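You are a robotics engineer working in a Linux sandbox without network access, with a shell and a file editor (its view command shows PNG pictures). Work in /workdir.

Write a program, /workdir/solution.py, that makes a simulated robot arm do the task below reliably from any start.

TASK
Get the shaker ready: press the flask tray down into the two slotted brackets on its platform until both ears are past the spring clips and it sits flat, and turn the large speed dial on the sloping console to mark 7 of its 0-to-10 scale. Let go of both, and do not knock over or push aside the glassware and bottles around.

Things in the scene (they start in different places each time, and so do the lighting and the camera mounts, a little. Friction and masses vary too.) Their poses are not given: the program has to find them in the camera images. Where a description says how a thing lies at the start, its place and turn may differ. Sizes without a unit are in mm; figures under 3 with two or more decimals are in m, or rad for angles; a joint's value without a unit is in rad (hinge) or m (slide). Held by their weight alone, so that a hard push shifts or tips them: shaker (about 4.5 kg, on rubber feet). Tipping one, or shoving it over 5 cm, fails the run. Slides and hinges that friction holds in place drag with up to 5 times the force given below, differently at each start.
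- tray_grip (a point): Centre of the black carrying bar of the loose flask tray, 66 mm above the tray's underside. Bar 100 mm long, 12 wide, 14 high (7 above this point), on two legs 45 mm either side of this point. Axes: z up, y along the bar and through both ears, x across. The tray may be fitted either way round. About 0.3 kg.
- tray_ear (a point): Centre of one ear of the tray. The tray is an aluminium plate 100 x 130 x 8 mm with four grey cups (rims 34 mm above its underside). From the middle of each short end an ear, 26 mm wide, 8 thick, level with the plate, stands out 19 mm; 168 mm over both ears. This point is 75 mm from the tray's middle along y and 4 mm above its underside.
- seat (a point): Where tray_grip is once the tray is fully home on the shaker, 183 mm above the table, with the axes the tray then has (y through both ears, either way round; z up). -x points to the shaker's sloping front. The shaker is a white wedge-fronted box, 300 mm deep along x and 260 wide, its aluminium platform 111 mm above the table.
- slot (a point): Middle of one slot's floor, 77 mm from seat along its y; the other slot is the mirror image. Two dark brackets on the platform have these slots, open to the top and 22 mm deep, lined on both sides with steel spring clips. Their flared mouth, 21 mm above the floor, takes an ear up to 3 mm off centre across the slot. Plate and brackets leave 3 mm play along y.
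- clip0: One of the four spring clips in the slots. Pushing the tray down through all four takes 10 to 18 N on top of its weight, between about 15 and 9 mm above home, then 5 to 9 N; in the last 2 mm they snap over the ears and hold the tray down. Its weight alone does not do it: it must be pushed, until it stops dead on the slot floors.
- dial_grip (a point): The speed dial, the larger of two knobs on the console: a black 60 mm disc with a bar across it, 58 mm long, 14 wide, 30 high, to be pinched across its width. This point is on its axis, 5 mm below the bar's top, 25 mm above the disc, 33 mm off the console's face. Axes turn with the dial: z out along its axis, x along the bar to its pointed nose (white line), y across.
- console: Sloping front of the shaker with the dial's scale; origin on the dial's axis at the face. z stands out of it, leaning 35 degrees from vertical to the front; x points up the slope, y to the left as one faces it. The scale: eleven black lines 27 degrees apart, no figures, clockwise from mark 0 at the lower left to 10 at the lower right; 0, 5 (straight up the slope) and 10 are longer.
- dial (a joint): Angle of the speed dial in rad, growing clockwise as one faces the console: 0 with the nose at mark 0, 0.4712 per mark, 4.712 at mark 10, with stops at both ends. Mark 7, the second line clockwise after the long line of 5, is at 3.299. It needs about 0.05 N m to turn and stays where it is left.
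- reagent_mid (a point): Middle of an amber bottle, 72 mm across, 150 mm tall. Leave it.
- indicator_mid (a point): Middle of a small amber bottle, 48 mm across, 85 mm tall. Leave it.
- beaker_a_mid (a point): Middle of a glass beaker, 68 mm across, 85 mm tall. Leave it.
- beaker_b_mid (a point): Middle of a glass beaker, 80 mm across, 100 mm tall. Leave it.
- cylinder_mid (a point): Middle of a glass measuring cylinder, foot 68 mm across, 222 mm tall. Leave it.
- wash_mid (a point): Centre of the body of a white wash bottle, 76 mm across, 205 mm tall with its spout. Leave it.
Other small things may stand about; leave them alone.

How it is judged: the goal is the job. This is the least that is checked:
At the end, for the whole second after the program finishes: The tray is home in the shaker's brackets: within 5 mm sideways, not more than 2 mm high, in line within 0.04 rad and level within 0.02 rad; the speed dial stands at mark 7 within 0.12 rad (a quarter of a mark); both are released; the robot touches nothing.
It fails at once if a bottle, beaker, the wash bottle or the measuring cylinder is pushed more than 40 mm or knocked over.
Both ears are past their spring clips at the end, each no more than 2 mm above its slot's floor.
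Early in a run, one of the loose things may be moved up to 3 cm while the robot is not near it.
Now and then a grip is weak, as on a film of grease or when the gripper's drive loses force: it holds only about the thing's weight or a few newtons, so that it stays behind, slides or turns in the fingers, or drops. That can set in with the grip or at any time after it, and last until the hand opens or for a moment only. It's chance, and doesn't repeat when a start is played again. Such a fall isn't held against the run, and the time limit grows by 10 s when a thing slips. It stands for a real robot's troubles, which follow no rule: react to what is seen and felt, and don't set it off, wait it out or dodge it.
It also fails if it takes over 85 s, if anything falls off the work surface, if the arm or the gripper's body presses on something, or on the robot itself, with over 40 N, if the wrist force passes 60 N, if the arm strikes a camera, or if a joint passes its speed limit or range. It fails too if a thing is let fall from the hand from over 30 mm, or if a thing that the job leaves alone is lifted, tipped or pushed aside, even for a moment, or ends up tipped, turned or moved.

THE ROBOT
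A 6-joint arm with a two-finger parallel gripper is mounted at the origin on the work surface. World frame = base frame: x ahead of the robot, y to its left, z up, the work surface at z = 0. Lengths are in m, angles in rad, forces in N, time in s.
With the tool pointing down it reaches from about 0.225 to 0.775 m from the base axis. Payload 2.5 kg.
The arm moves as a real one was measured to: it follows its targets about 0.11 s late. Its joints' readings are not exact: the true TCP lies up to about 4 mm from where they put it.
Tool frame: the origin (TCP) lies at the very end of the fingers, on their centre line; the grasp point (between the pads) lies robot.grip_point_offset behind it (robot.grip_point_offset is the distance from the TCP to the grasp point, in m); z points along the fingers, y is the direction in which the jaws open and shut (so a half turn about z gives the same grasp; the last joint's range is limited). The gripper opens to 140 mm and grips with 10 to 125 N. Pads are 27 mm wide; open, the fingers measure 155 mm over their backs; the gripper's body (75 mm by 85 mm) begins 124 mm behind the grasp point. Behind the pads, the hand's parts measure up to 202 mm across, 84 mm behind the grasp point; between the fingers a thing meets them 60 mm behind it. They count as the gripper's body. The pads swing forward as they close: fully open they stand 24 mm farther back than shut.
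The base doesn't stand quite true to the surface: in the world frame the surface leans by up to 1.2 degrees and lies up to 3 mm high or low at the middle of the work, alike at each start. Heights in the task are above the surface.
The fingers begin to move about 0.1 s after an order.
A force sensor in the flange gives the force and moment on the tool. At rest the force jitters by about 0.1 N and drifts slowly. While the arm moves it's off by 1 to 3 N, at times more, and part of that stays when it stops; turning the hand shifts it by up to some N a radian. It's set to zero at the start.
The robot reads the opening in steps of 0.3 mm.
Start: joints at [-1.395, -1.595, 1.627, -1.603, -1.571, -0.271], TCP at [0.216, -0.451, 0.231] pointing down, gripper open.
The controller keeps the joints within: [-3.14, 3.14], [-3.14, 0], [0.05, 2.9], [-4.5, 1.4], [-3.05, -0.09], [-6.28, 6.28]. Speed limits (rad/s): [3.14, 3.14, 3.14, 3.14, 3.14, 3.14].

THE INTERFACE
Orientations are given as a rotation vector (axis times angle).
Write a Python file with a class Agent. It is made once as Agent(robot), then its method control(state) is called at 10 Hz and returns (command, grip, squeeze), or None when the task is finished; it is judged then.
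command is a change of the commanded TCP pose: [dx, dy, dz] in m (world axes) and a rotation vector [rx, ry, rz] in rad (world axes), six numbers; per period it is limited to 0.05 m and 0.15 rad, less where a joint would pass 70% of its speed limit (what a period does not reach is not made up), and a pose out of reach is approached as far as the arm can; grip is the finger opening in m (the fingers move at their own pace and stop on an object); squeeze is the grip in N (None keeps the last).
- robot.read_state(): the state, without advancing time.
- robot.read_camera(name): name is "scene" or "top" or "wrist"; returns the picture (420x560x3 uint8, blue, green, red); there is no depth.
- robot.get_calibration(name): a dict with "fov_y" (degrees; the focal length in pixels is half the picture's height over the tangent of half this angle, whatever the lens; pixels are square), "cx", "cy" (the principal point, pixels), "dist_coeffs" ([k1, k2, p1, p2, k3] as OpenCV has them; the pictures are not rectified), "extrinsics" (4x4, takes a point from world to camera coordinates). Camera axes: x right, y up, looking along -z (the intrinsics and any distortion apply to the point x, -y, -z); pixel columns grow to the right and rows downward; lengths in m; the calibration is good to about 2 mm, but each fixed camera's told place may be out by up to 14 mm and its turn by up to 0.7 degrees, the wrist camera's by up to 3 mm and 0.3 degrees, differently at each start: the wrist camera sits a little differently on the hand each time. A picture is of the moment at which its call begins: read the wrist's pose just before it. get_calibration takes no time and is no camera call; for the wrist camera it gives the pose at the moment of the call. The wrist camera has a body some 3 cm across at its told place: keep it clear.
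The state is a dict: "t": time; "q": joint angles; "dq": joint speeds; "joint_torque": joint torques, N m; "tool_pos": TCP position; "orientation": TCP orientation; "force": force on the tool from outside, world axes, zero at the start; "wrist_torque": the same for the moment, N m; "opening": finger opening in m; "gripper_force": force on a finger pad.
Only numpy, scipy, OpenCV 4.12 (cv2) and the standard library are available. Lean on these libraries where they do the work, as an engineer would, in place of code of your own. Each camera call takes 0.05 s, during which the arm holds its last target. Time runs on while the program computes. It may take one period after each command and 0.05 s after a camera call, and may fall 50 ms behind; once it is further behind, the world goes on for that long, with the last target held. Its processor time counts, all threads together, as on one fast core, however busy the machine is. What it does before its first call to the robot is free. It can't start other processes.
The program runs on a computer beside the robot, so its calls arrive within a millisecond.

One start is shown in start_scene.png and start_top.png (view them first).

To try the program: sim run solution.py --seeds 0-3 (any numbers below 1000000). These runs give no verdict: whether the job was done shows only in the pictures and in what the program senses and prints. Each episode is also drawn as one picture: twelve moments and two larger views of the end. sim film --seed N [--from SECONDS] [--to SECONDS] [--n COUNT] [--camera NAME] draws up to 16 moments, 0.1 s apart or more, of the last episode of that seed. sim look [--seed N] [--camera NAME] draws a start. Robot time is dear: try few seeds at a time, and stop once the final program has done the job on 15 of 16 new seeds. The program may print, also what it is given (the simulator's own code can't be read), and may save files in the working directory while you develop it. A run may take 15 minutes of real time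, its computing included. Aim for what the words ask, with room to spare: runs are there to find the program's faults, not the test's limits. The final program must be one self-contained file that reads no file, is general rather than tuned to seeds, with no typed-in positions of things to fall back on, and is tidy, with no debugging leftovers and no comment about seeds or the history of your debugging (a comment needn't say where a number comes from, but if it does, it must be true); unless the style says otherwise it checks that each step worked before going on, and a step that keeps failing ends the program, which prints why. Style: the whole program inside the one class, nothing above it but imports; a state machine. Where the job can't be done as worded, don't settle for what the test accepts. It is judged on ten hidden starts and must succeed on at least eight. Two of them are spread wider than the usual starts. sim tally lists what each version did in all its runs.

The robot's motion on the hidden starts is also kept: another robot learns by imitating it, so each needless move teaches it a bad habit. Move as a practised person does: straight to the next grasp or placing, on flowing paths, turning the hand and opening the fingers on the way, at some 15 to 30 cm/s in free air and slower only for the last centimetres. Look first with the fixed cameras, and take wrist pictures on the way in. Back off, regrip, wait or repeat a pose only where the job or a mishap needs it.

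View /workdir/start_scene.png

View /workdir/start_top.png

```bash
cd /workdir; ls -la; sim --help; sim run --help; sim look --help; sim film --help; nproc; python3 --version
```

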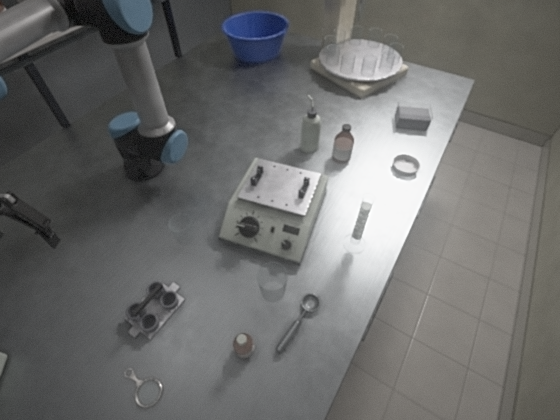

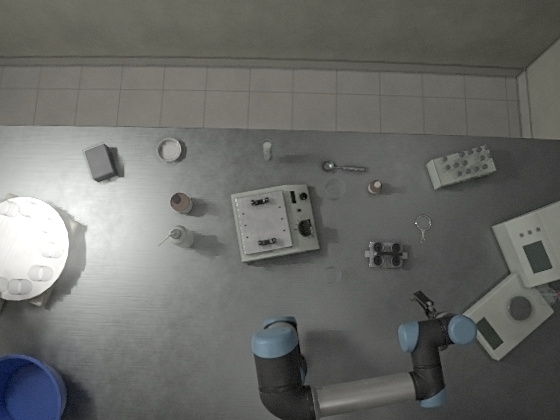

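```text
total 584
drwxr-xr-x  3 agent agent   4096 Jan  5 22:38 .
drwxr-xr-x 23 root  root    4096 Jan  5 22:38 ..
drwxr-xr-x  2 agent agent   4096 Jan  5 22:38 pics
-rw-r--r--  1 agent agent 297596 Jan  1  1970 start_scene.png
-rw-r--r--  1 agent agent 282989 Jan  1  1970 start_top.png
usage: sim [-h] {run,look,film,tally} ...

positional arguments:
  {run,look,film,tally}

options:
  -h, --help            show this help message and exit
usage: sim run [-h] [--seeds SEEDS] [--film] program

positional arguments:
  program

options:
  -h, --help     show this help message and exit
  --seeds SEEDS
  --film
usage: sim look [-h] [--seed SEED] [--camera CAMERA]

options:
  -h, --help       show this help message and exit
  --seed SEED
  --camera CAMERA
usage: sim film [-h] [--seed SEED] [--from START] [--to STOP] [--n N]
                [--camera CAMERA]

options:
  -h, --help       show this help message and exit
  --seed SEED
  --from START
  --to STOP
  --n N
  --camera CAMERA
4
Python 3.13.15
```

```bash
cd /workdir; sim look --seed 1; sim look --seed 1 --camera wrist; ls -la pics; sim tally; python3 -c "import matplotlib; print(1)"; pip list 2>/dev/null
```

```text
picture: /workdir/pics/look_1.png
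picture: /workdir/pics/look_2.png
total 604
drwxr-xr-x 2 agent agent   4096 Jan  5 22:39 .
drwxr-xr-x 3 agent agent   4096 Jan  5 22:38 ..
-rw-r--r-- 1 agent agent 300607 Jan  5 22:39 look_1.png
-rw-r--r-- 1 agent agent 303914 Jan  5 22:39 look_2.png
no runs yet
Traceback (most recent call last):
  File "<string>", line 1, in <module>
    import matplotlib; print(1)
    ^^^^^^^^^^^^^^^^^
ModuleNotFoundError: No module named 'matplotlib'
```

View /workdir/pics/look_1.png

View /workdir/pics/look_2.png

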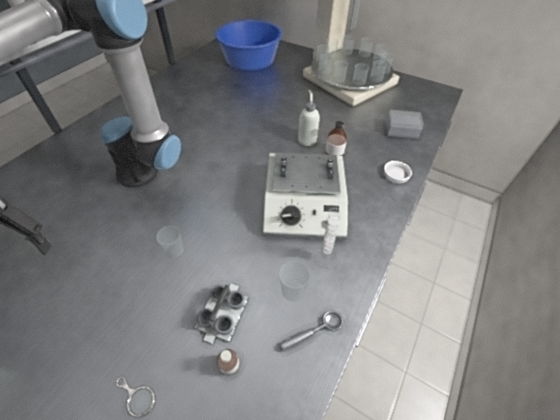

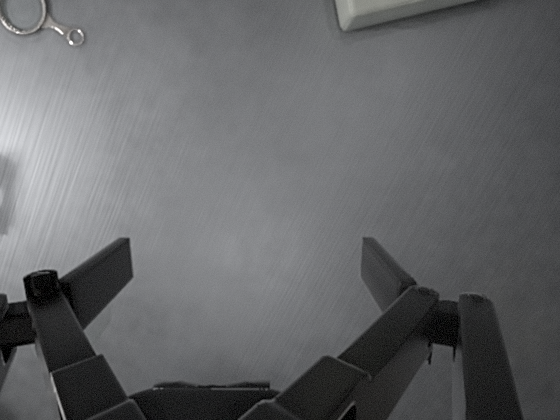

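```bash
cd /workdir; mkdir -p dev data; cat > dev/cap.py <<'E'
import pickle, os, numpy as np
class Agent:
    def __init__(s, robot):
        s.r=robot
    def control(s, st):
        d={'state':st,'off':s.r.grip_point_offset}
        for n in ('scene','top','wrist'):
            d[n]=(s.r.read_camera(n), s.r.get_calibration(n))
        import hashlib
        h=hashlib.md5(np.asarray(d['top'][1]['extrinsics']).tobytes()).hexdigest()[:6]
        pickle.dump(d,open(f'data/start_{h}.pkl','wb'))
        print('id',h)
        return None
E
time sim run dev/cap.py --seeds 0-11; ls data pics
```

```text
seed 0: ran (1.45 s)
  peaks (forces smoothed over 0.04 s; joint_speed as a share of its limit): {'wrist_N': 0.01, 'joint_speed': 0.0}
  printed:
    id 100c70
seed 1: ran (1.45 s)
  peaks (forces smoothed over 0.04 s; joint_speed as a share of its limit): {'wrist_N': 0.01, 'joint_speed': 0.0}
  printed:
    id 731998
seed 2: ran (1.45 s)
  peaks (forces smoothed over 0.04 s; joint_speed as a share of its limit): {'wrist_N': 0.01, 'joint_speed': 0.0}
  printed:
    id 3d926e
seed 3: ran (1.45 s)
  peaks (forces smoothed over 0.04 s; joint_speed as a share of its limit): {'wrist_N': 0.01, 'joint_speed': 0.0}
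  printed:
    id 483f46
seed 4: ran (1.45 s)
  peaks (forces smoothed over 0.04 s; joint_speed as a share of its limit): {'wrist_N': 0.01, 'joint_speed': 0.0}
  printed:
    id 20fbbe
seed 5: ran (1.45 s)
  peaks (forces smoothed over 0.04 s; joint_speed as a share of its limit): {'wrist_N': 0.01, 'joint_speed': 0.0}
  printed:
    id bbae32
seed 6: ran (1.45 s)
  peaks (forces smoothed over 0.04 s; joint_speed as a share of its limit): {'wrist_N': 0.01, 'joint_speed': 0.0}
  printed:
    id 144ce1
seed 7: ran (1.45 s)
  peaks (forces smoothed over 0.04 s; joint_speed as a share of its limit): {'wrist_N': 0.01, 'joint_speed': 0.0}
  printed:
    id d63800
seed 8: ran (1.45 s)
  peaks (forces smoothed over 0.04 s; joint_speed as a share of its limit): {'wrist_N': 0.01, 'joint_speed': 0.0}
  printed:
    id 4fa1f8
seed 9: ran (1.45 s)
  peaks (forces smoothed over 0.04 s; joint_speed as a share of its limit): {'wrist_N': 0.01, 'joint_speed': 0.0}
  printed:
    id 7b0a02
seed 10: ran (1.45 s)
  peaks (forces smoothed over 0.04 s; joint_speed as a share of its limit): {'wrist_N': 0.01, 'joint_speed': 0.0}
  printed:
    id 2265f4
seed 11: ran (1.45 s)
  peaks (forces smoothed over 0.04 s; joint_speed as a share of its limit): {'wrist_N': 0.01, 'joint_speed': 0.0}
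  printed:
    id 087569
12 run
data:
start_087569.pkl
start_100c70.pkl
start_144ce1.pkl
start_20fbbe.pkl
start_2265f4.pkl
start_3d926e.pkl
start_483f46.pkl
start_4fa1f8.pkl
start_731998.pkl
start_7b0a02.pkl
start_bbae32.pkl
start_d63800.pkl

pics:
look_1.png
look_2.png

real	0m16.990s
user	0m0.025s
sys	0m0.004s
```

```bash
cd /workdir; i=0; for h in 100c70 731998 3d926e 483f46 20fbbe bbae32 144ce1 d63800 4fa1f8 7b0a02 2265f4 087569; do mv data/start_$h.pkl data/s$i.pkl; i=$((i+1)); done
cat > dev/m.py <<'E'
import pickle,numpy as np,cv2
from scipy.spatial.transform import Rotation as R
np.set_printoptions(precision=4,suppress=True,linewidth=150)
D=[pickle.load(open(f'data/s{i}.pkl','rb')) for i in range(12)]
print(D[0]['state'],D[0]['off'])
for d in D[:3]:
  for n in('scene','top','wrist'):
    c=d[n][1]; T=np.linalg.inv(c['extrinsics'])
    if n=='wrist':
        H=np.eye(4);H[:3,:3]=R.from_rotvec(d['state']['orientation']).as_matrix();H[:3,3]=d['state']['tool_pos']; print(H);T=np.linalg.inv(H)@T
    print(n,{k:v for k,v in c.items() if k!='extrinsics'});print(T[:3])
for n in('scene','top'):
    cv2.imwrite(f'pics/all_{n}.png',np.vstack([np.hstack([D[r*3+c][n][0] for c in range(3)]) for r in range(4)]))
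E
python3 dev/m.py
```

View /workdir/pics/all_top.png

View /workdir/pics/all_scene.png

```text
{'t': 0.0, 'q': array([-1.3953, -1.5945,  1.6272, -1.6035, -1.5708, -0.2713]), 'dq': array([ 0.0003, -0.0002, -0.0003, -0.0005, -0.0003, -0.    ]), 'joint_torque': array([  0.2939, -22.1947, -23.7314,  -2.6643,   0.0275,   0.0026]), 'tool_pos': array([ 0.216 , -0.4509,  0.2312]), 'orientation': array([ 2.6584, -1.6741, -0.    ]), 'force': array([0., 0., 0.]), 'wrist_torque': array([-0.    , -0.0007,  0.0004]), 'gripper_force': 0.0, 'opening': 0.140007} 0.0188
scene {'fov_y': 66.10711512398777, 'cx': 275.92702745115946, 'cy': 202.29136291162203, 'dist_coeffs': array([-0.0277,  0.    ,  0.    ,  0.    ,  0.    ])}
[[ 0.8476 -0.4066  0.3409  0.9159]
 [ 0.5304  0.665  -0.5258 -0.4637]
 [-0.0129  0.6265  0.7793  0.893 ]]
top {'fov_y': 48.93236278756135, 'cx': 280.97153943309866, 'cy': 207.60388293203457, 'dist_coeffs': array([-0.085,  0.   ,  0.   ,  0.   ,  0.   ])}
[[-0.013   0.9867 -0.1623  0.3218]
 [-0.9999 -0.0129  0.0015  0.0393]
 [-0.0006  0.1623  0.9867  1.8137]]
[[ 0.4321 -0.9018 -0.      0.216 ]
 [-0.9018 -0.4321 -0.     -0.4509]
 [ 0.      0.     -1.      0.2312]
 [ 0.      0.      0.      1.    ]]
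wrist {'fov_y': 62.60831483114205, 'cx': 272.41127236672605, 'cy': 209.39461791392708, 'dist_coeffs': array([-0.0268,  0.    ,  0.    ,  0.    ,  0.    ])}
[[-0.      0.9748  0.2229  0.0733]
 [ 1.     -0.0002  0.0008  0.0149]
 [ 0.0008  0.2229 -0.9748 -0.2235]]
scene {'fov_y': 66.10711512398777, 'cx': 275.92702745115946, 'cy': 202.29136291162203, 'dist_coeffs': array([-0.0277,  0.    ,  0.    ,  0.    ,  0.    ])}
[[ 0.8538 -0.3901  0.3447  0.9214]
 [ 0.5206  0.6447 -0.5598 -0.4827]
 [-0.0038  0.6574  0.7535  0.8469]]
top {'fov_y': 48.93236278756135, 'cx': 280.97153943309866, 'cy': 207.60388293203457, 'dist_coeffs': array([-0.085,  0.   ,  0.   ,  0.   ,  0.   ])}
[[-0.0198  0.9855 -0.1683  0.2947]
 [-0.9997 -0.0214 -0.008   0.0528]
 [-0.0115  0.1681  0.9857  1.8288]]
[[ 0.4321 -0.9018 -0.      0.216 ]
 [-0.9018 -0.4321 -0.     -0.4509]
 [ 0.      0.     -1.      0.2312]
 [ 0.      0.      0.      1.    ]]
wrist {'fov_y': 62.60831483114205, 'cx': 272.41127236672605, 'cy': 209.39461791392708, 'dist_coeffs': array([-0.0268,  0.    ,  0.    ,  0.    ,  0.    ])}
[[ 0.      0.9748  0.2229  0.0733]
 [ 1.     -0.0002  0.0008  0.0149]
 [ 0.0008  0.2229 -0.9748 -0.2235]]
scene {'fov_y': 66.10711512398777, 'cx': 275.92702745115946, 'cy': 202.29136291162203, 'dist_coeffs': array([-0.0277,  0.    ,  0.    ,  0.    ,  0.    ])}
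[[ 0.843  -0.4079  0.3508  0.9323]
 [ 0.5374  0.6681 -0.5146 -0.451 ]
 [-0.0244  0.6223  0.7824  0.8706]]
top {'fov_y': 48.93236278756135, 'cx': 280.97153943309866, 'cy': 207.60388293203457, 'dist_coeffs': array([-0.085,  0.   ,  0.   ,  0.   ,  0.   ])}
[[ 0.0134  0.9854 -0.1699  0.3133]
 [-0.9998  0.016   0.014   0.066 ]
 [ 0.0165  0.1697  0.9854  1.8428]]
[[ 0.4321 -0.9018 -0.      0.216 ]
 [-0.9018 -0.4321 -0.     -0.4509]
 [ 0.      0.     -1.      0.2312]
 [ 0.      0.      0.      1.    ]]
wrist {'fov_y': 62.60831483114205, 'cx': 272.41127236672605, 'cy': 209.39461791392708, 'dist_coeffs': array([-0.0268,  0.    ,  0.    ,  0.    ,  0.    ])}
[[ 0.      0.9748  0.2229  0.0733]
 [ 1.     -0.0002  0.0008  0.0149]
 [ 0.0008  0.2229 -0.9748 -0.2235]]
```

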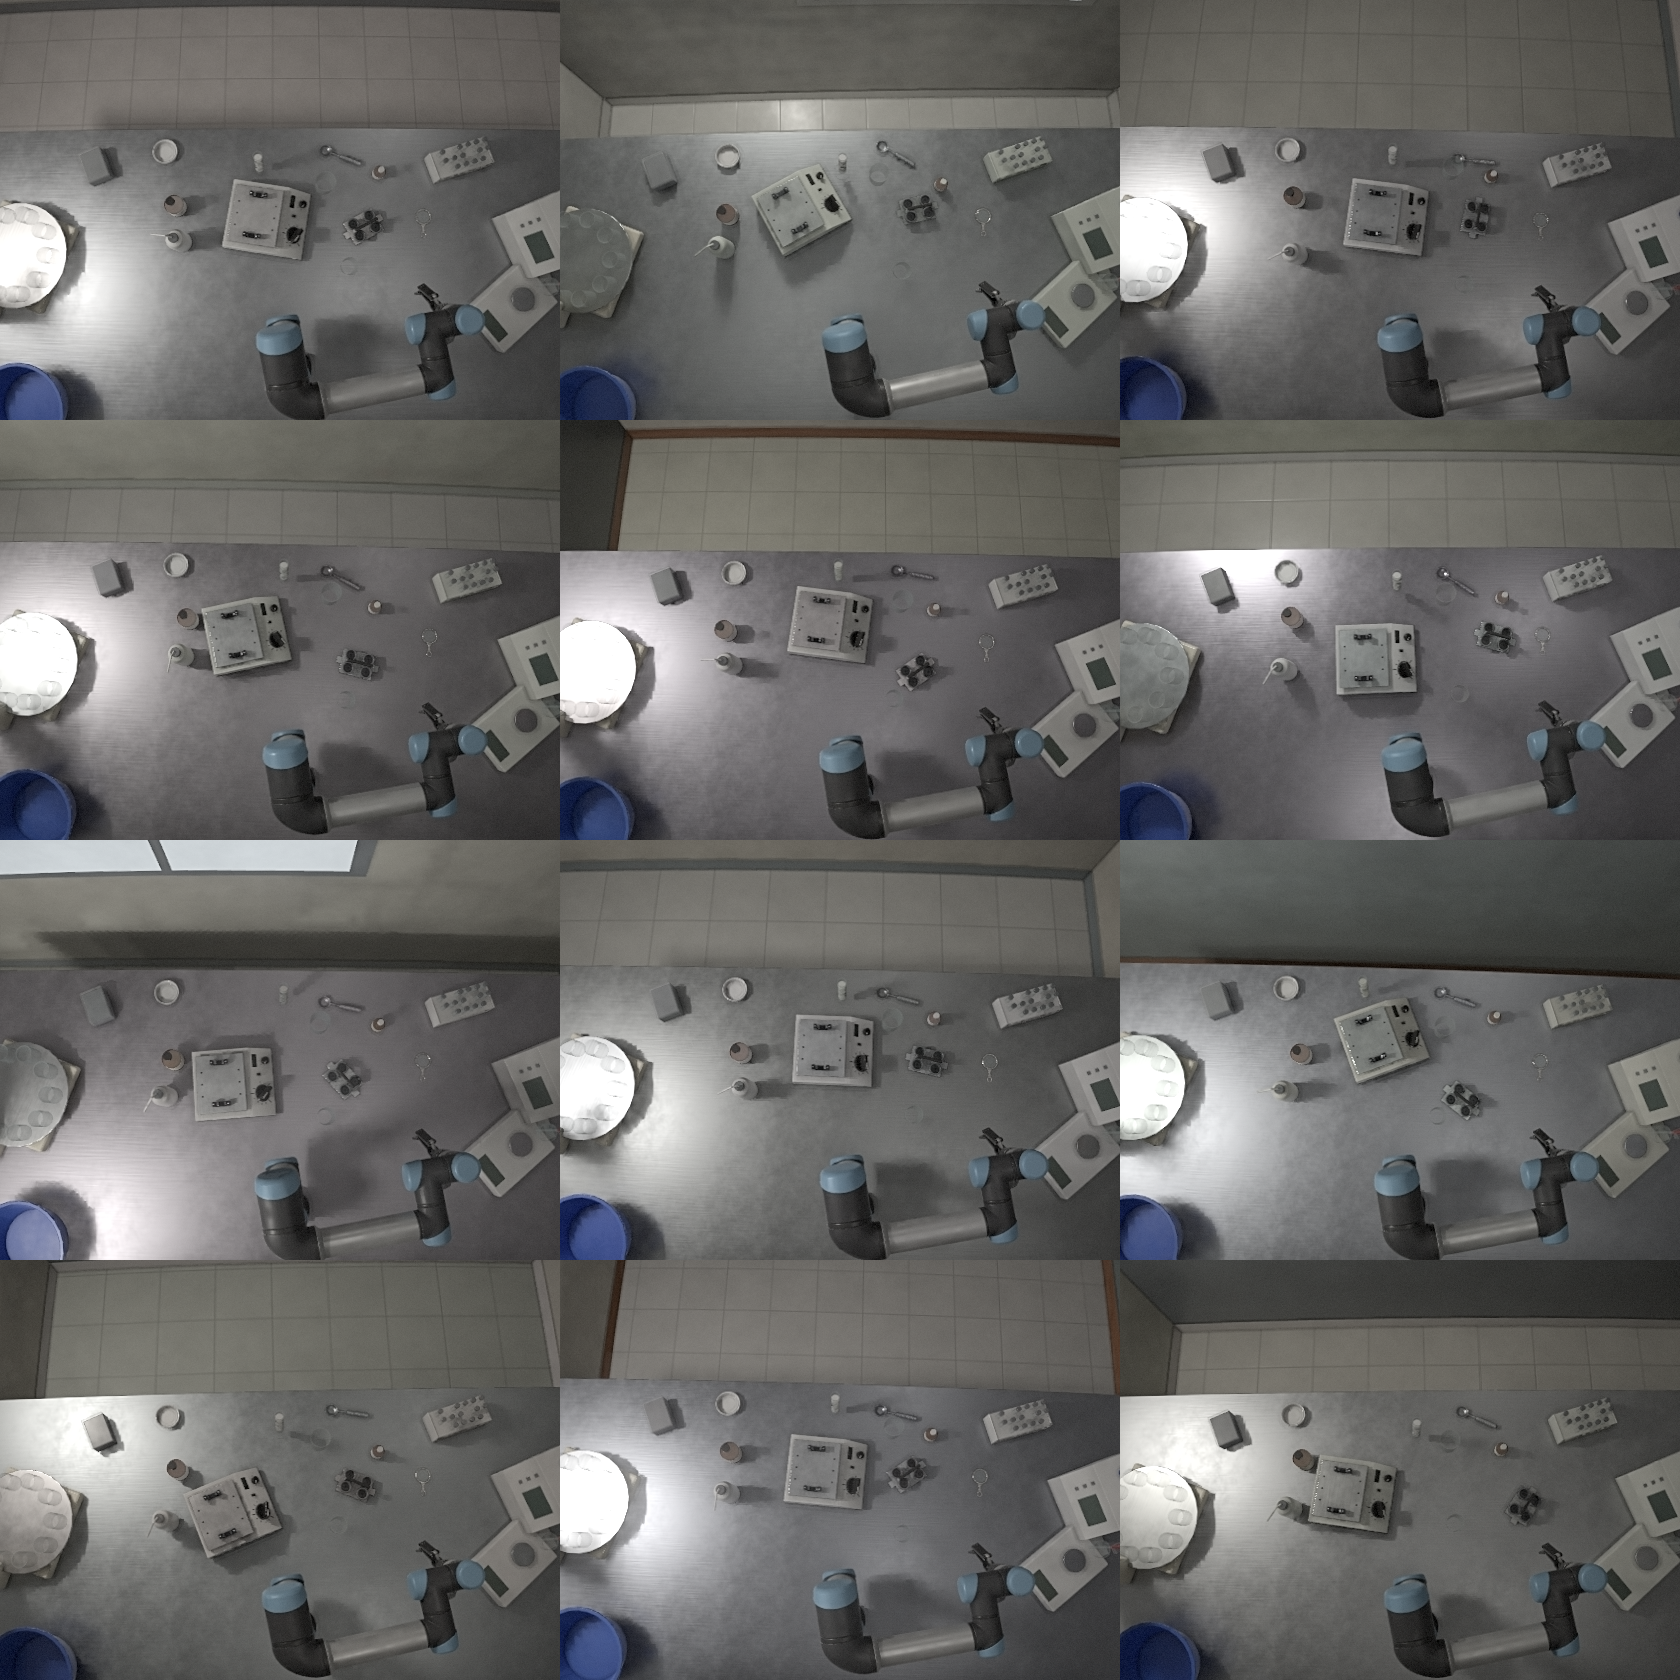

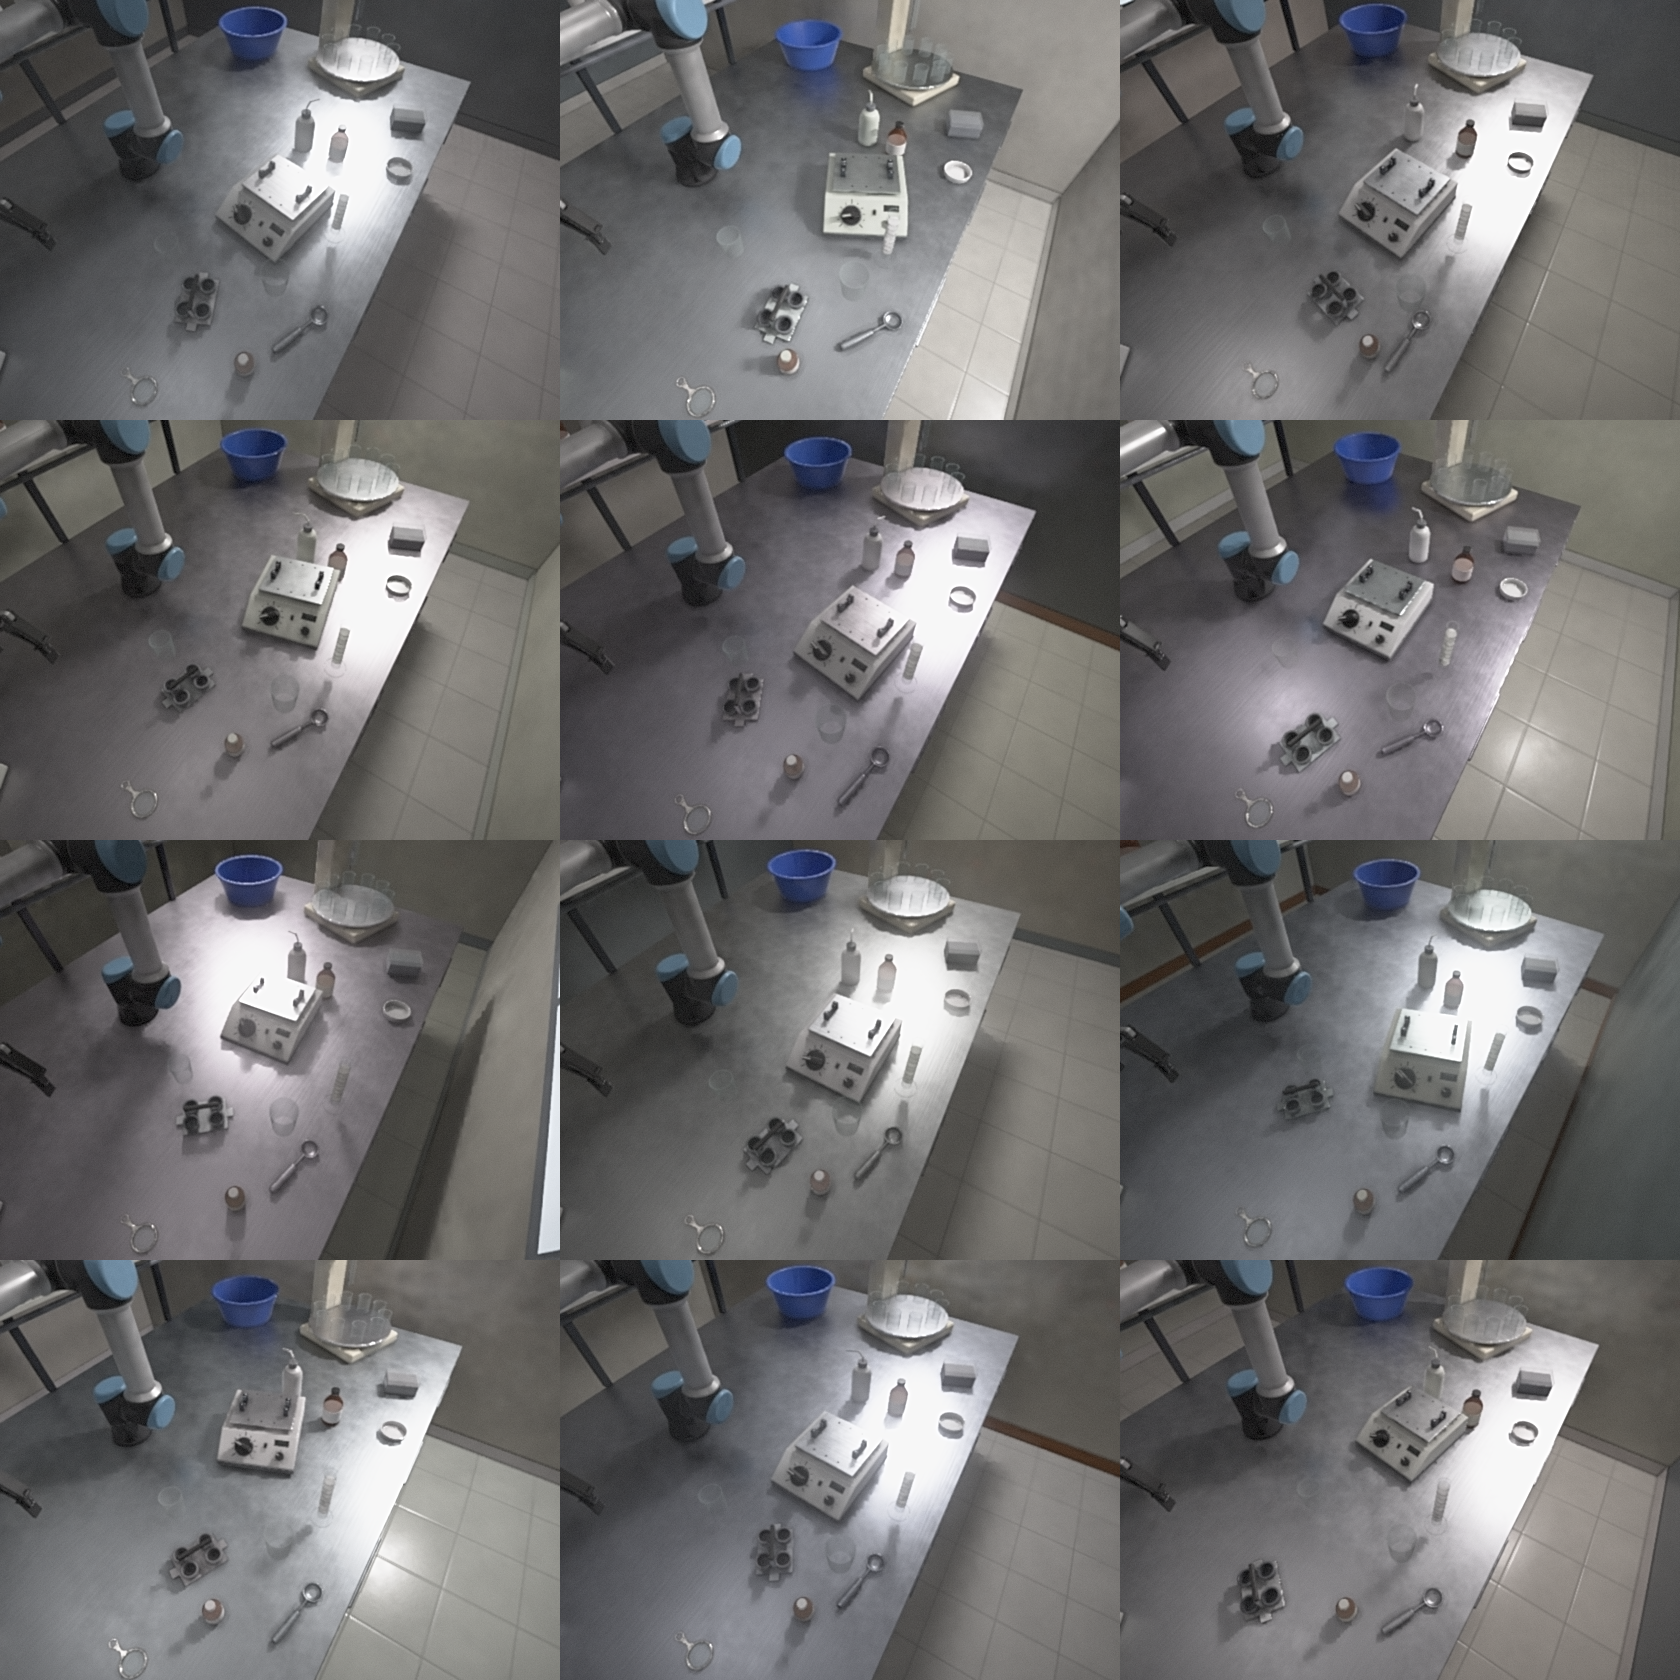

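```bash
cd /workdir; cat > dev/u.py <<'E'
import pickle,numpy as np,cv2
from scipy.spatial.transform import Rotation as R
np.set_printoptions(precision=4,suppress=True,linewidth=150)
def load(i): return pickle.load(open(f'data/s{i}.pkl','rb'))
def proj(c,P):
    E=np.asarray(c['extrinsics']);q=np.asarray(P)@E[:3,:3].T+E[:3,3]
    x=q[...,0]/-q[...,2];y=q[...,1]/q[...,2];r=x*x+y*y;k=c['dist_coeffs'];g=1+k[0]*r
    f=210/np.tan(np.radians(c['fov_y'])/2)
    return np.stack([c['cx']+f*x*g,c['cy']+f*y*g],-1)
def ray(c,uv):
    f=210/np.tan(np.radians(c['fov_y'])/2);K=np.array([[f,0,c['cx']],[0,f,c['cy']],[0,0,1]])
    n=cv2.undistortPoints(np.array(uv,float).reshape(-1,1,2),K,np.array(c['dist_coeffs'])).reshape(-1,2)
    T=np.linalg.inv(c['extrinsics']);d=np.c_[n[:,0],-n[:,1],-np.ones(len(n))]@T[:3,:3].T
    return T[:3,3],d
def back(c,uv,z):
    o,d=ray(c,uv);return o+d*((z-o[2])/d[:,2])[:,None]
def ortho(im,c,T,w,h,res):
    u,v=np.meshgrid((np.arange(w)-w/2)*res,-(np.arange(h)-h/2)*res)
    P=np.stack([u,v,0*u],-1)@T[:3,:3].T+T[:3,3]
    m=proj(c,P).astype(np.float32)
    return cv2.remap(im,m[...,0],m[...,1],cv2.INTER_CUBIC)
def pose(x,y,z,a=0):
    T=np.eye(4);T[:3,:3]=R.from_euler('z',a).as_matrix();T[:3,3]=x,y,z;return T
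def grid(L,n):
    L=list(L)
    while len(L)%n:L.append(L[0]*0)
    return np.vstack([np.hstack(L[i:i+n]) for i in range(0,len(L),n)])
E
cat > dev/m.py <<'E'
from u import *
L=[]
for i in (0,1,8):
    d=load(i)
    for n in('top','scene'): L.append(ortho(*d[n],pose(.5,-.05,.1,-np.pi/2),900,600,.001))
cv2.imwrite('pics/a.png',grid(L,2))
d=load(0);print(back(d['top'][1],[[260,195],[253,235]],.135),back(d['top'][1],[[364,226]],.04))
d=load(1);print(back(d['top'][1],[[220,193],[239,229]],.135),back(d['top'][1],[[357,209]],.04))
E
python3 dev/m.py
```

View /workdir/pics/a.png

```text
[[0.6463 0.1137 0.135 ]
 [0.4979 0.1402 0.135 ]] [[ 0.5371 -0.2846  0.04  ]]
[[0.6444 0.2945 0.135 ]
 [0.5069 0.2236 0.135 ]] [[ 0.588  -0.2313  0.04  ]]
```

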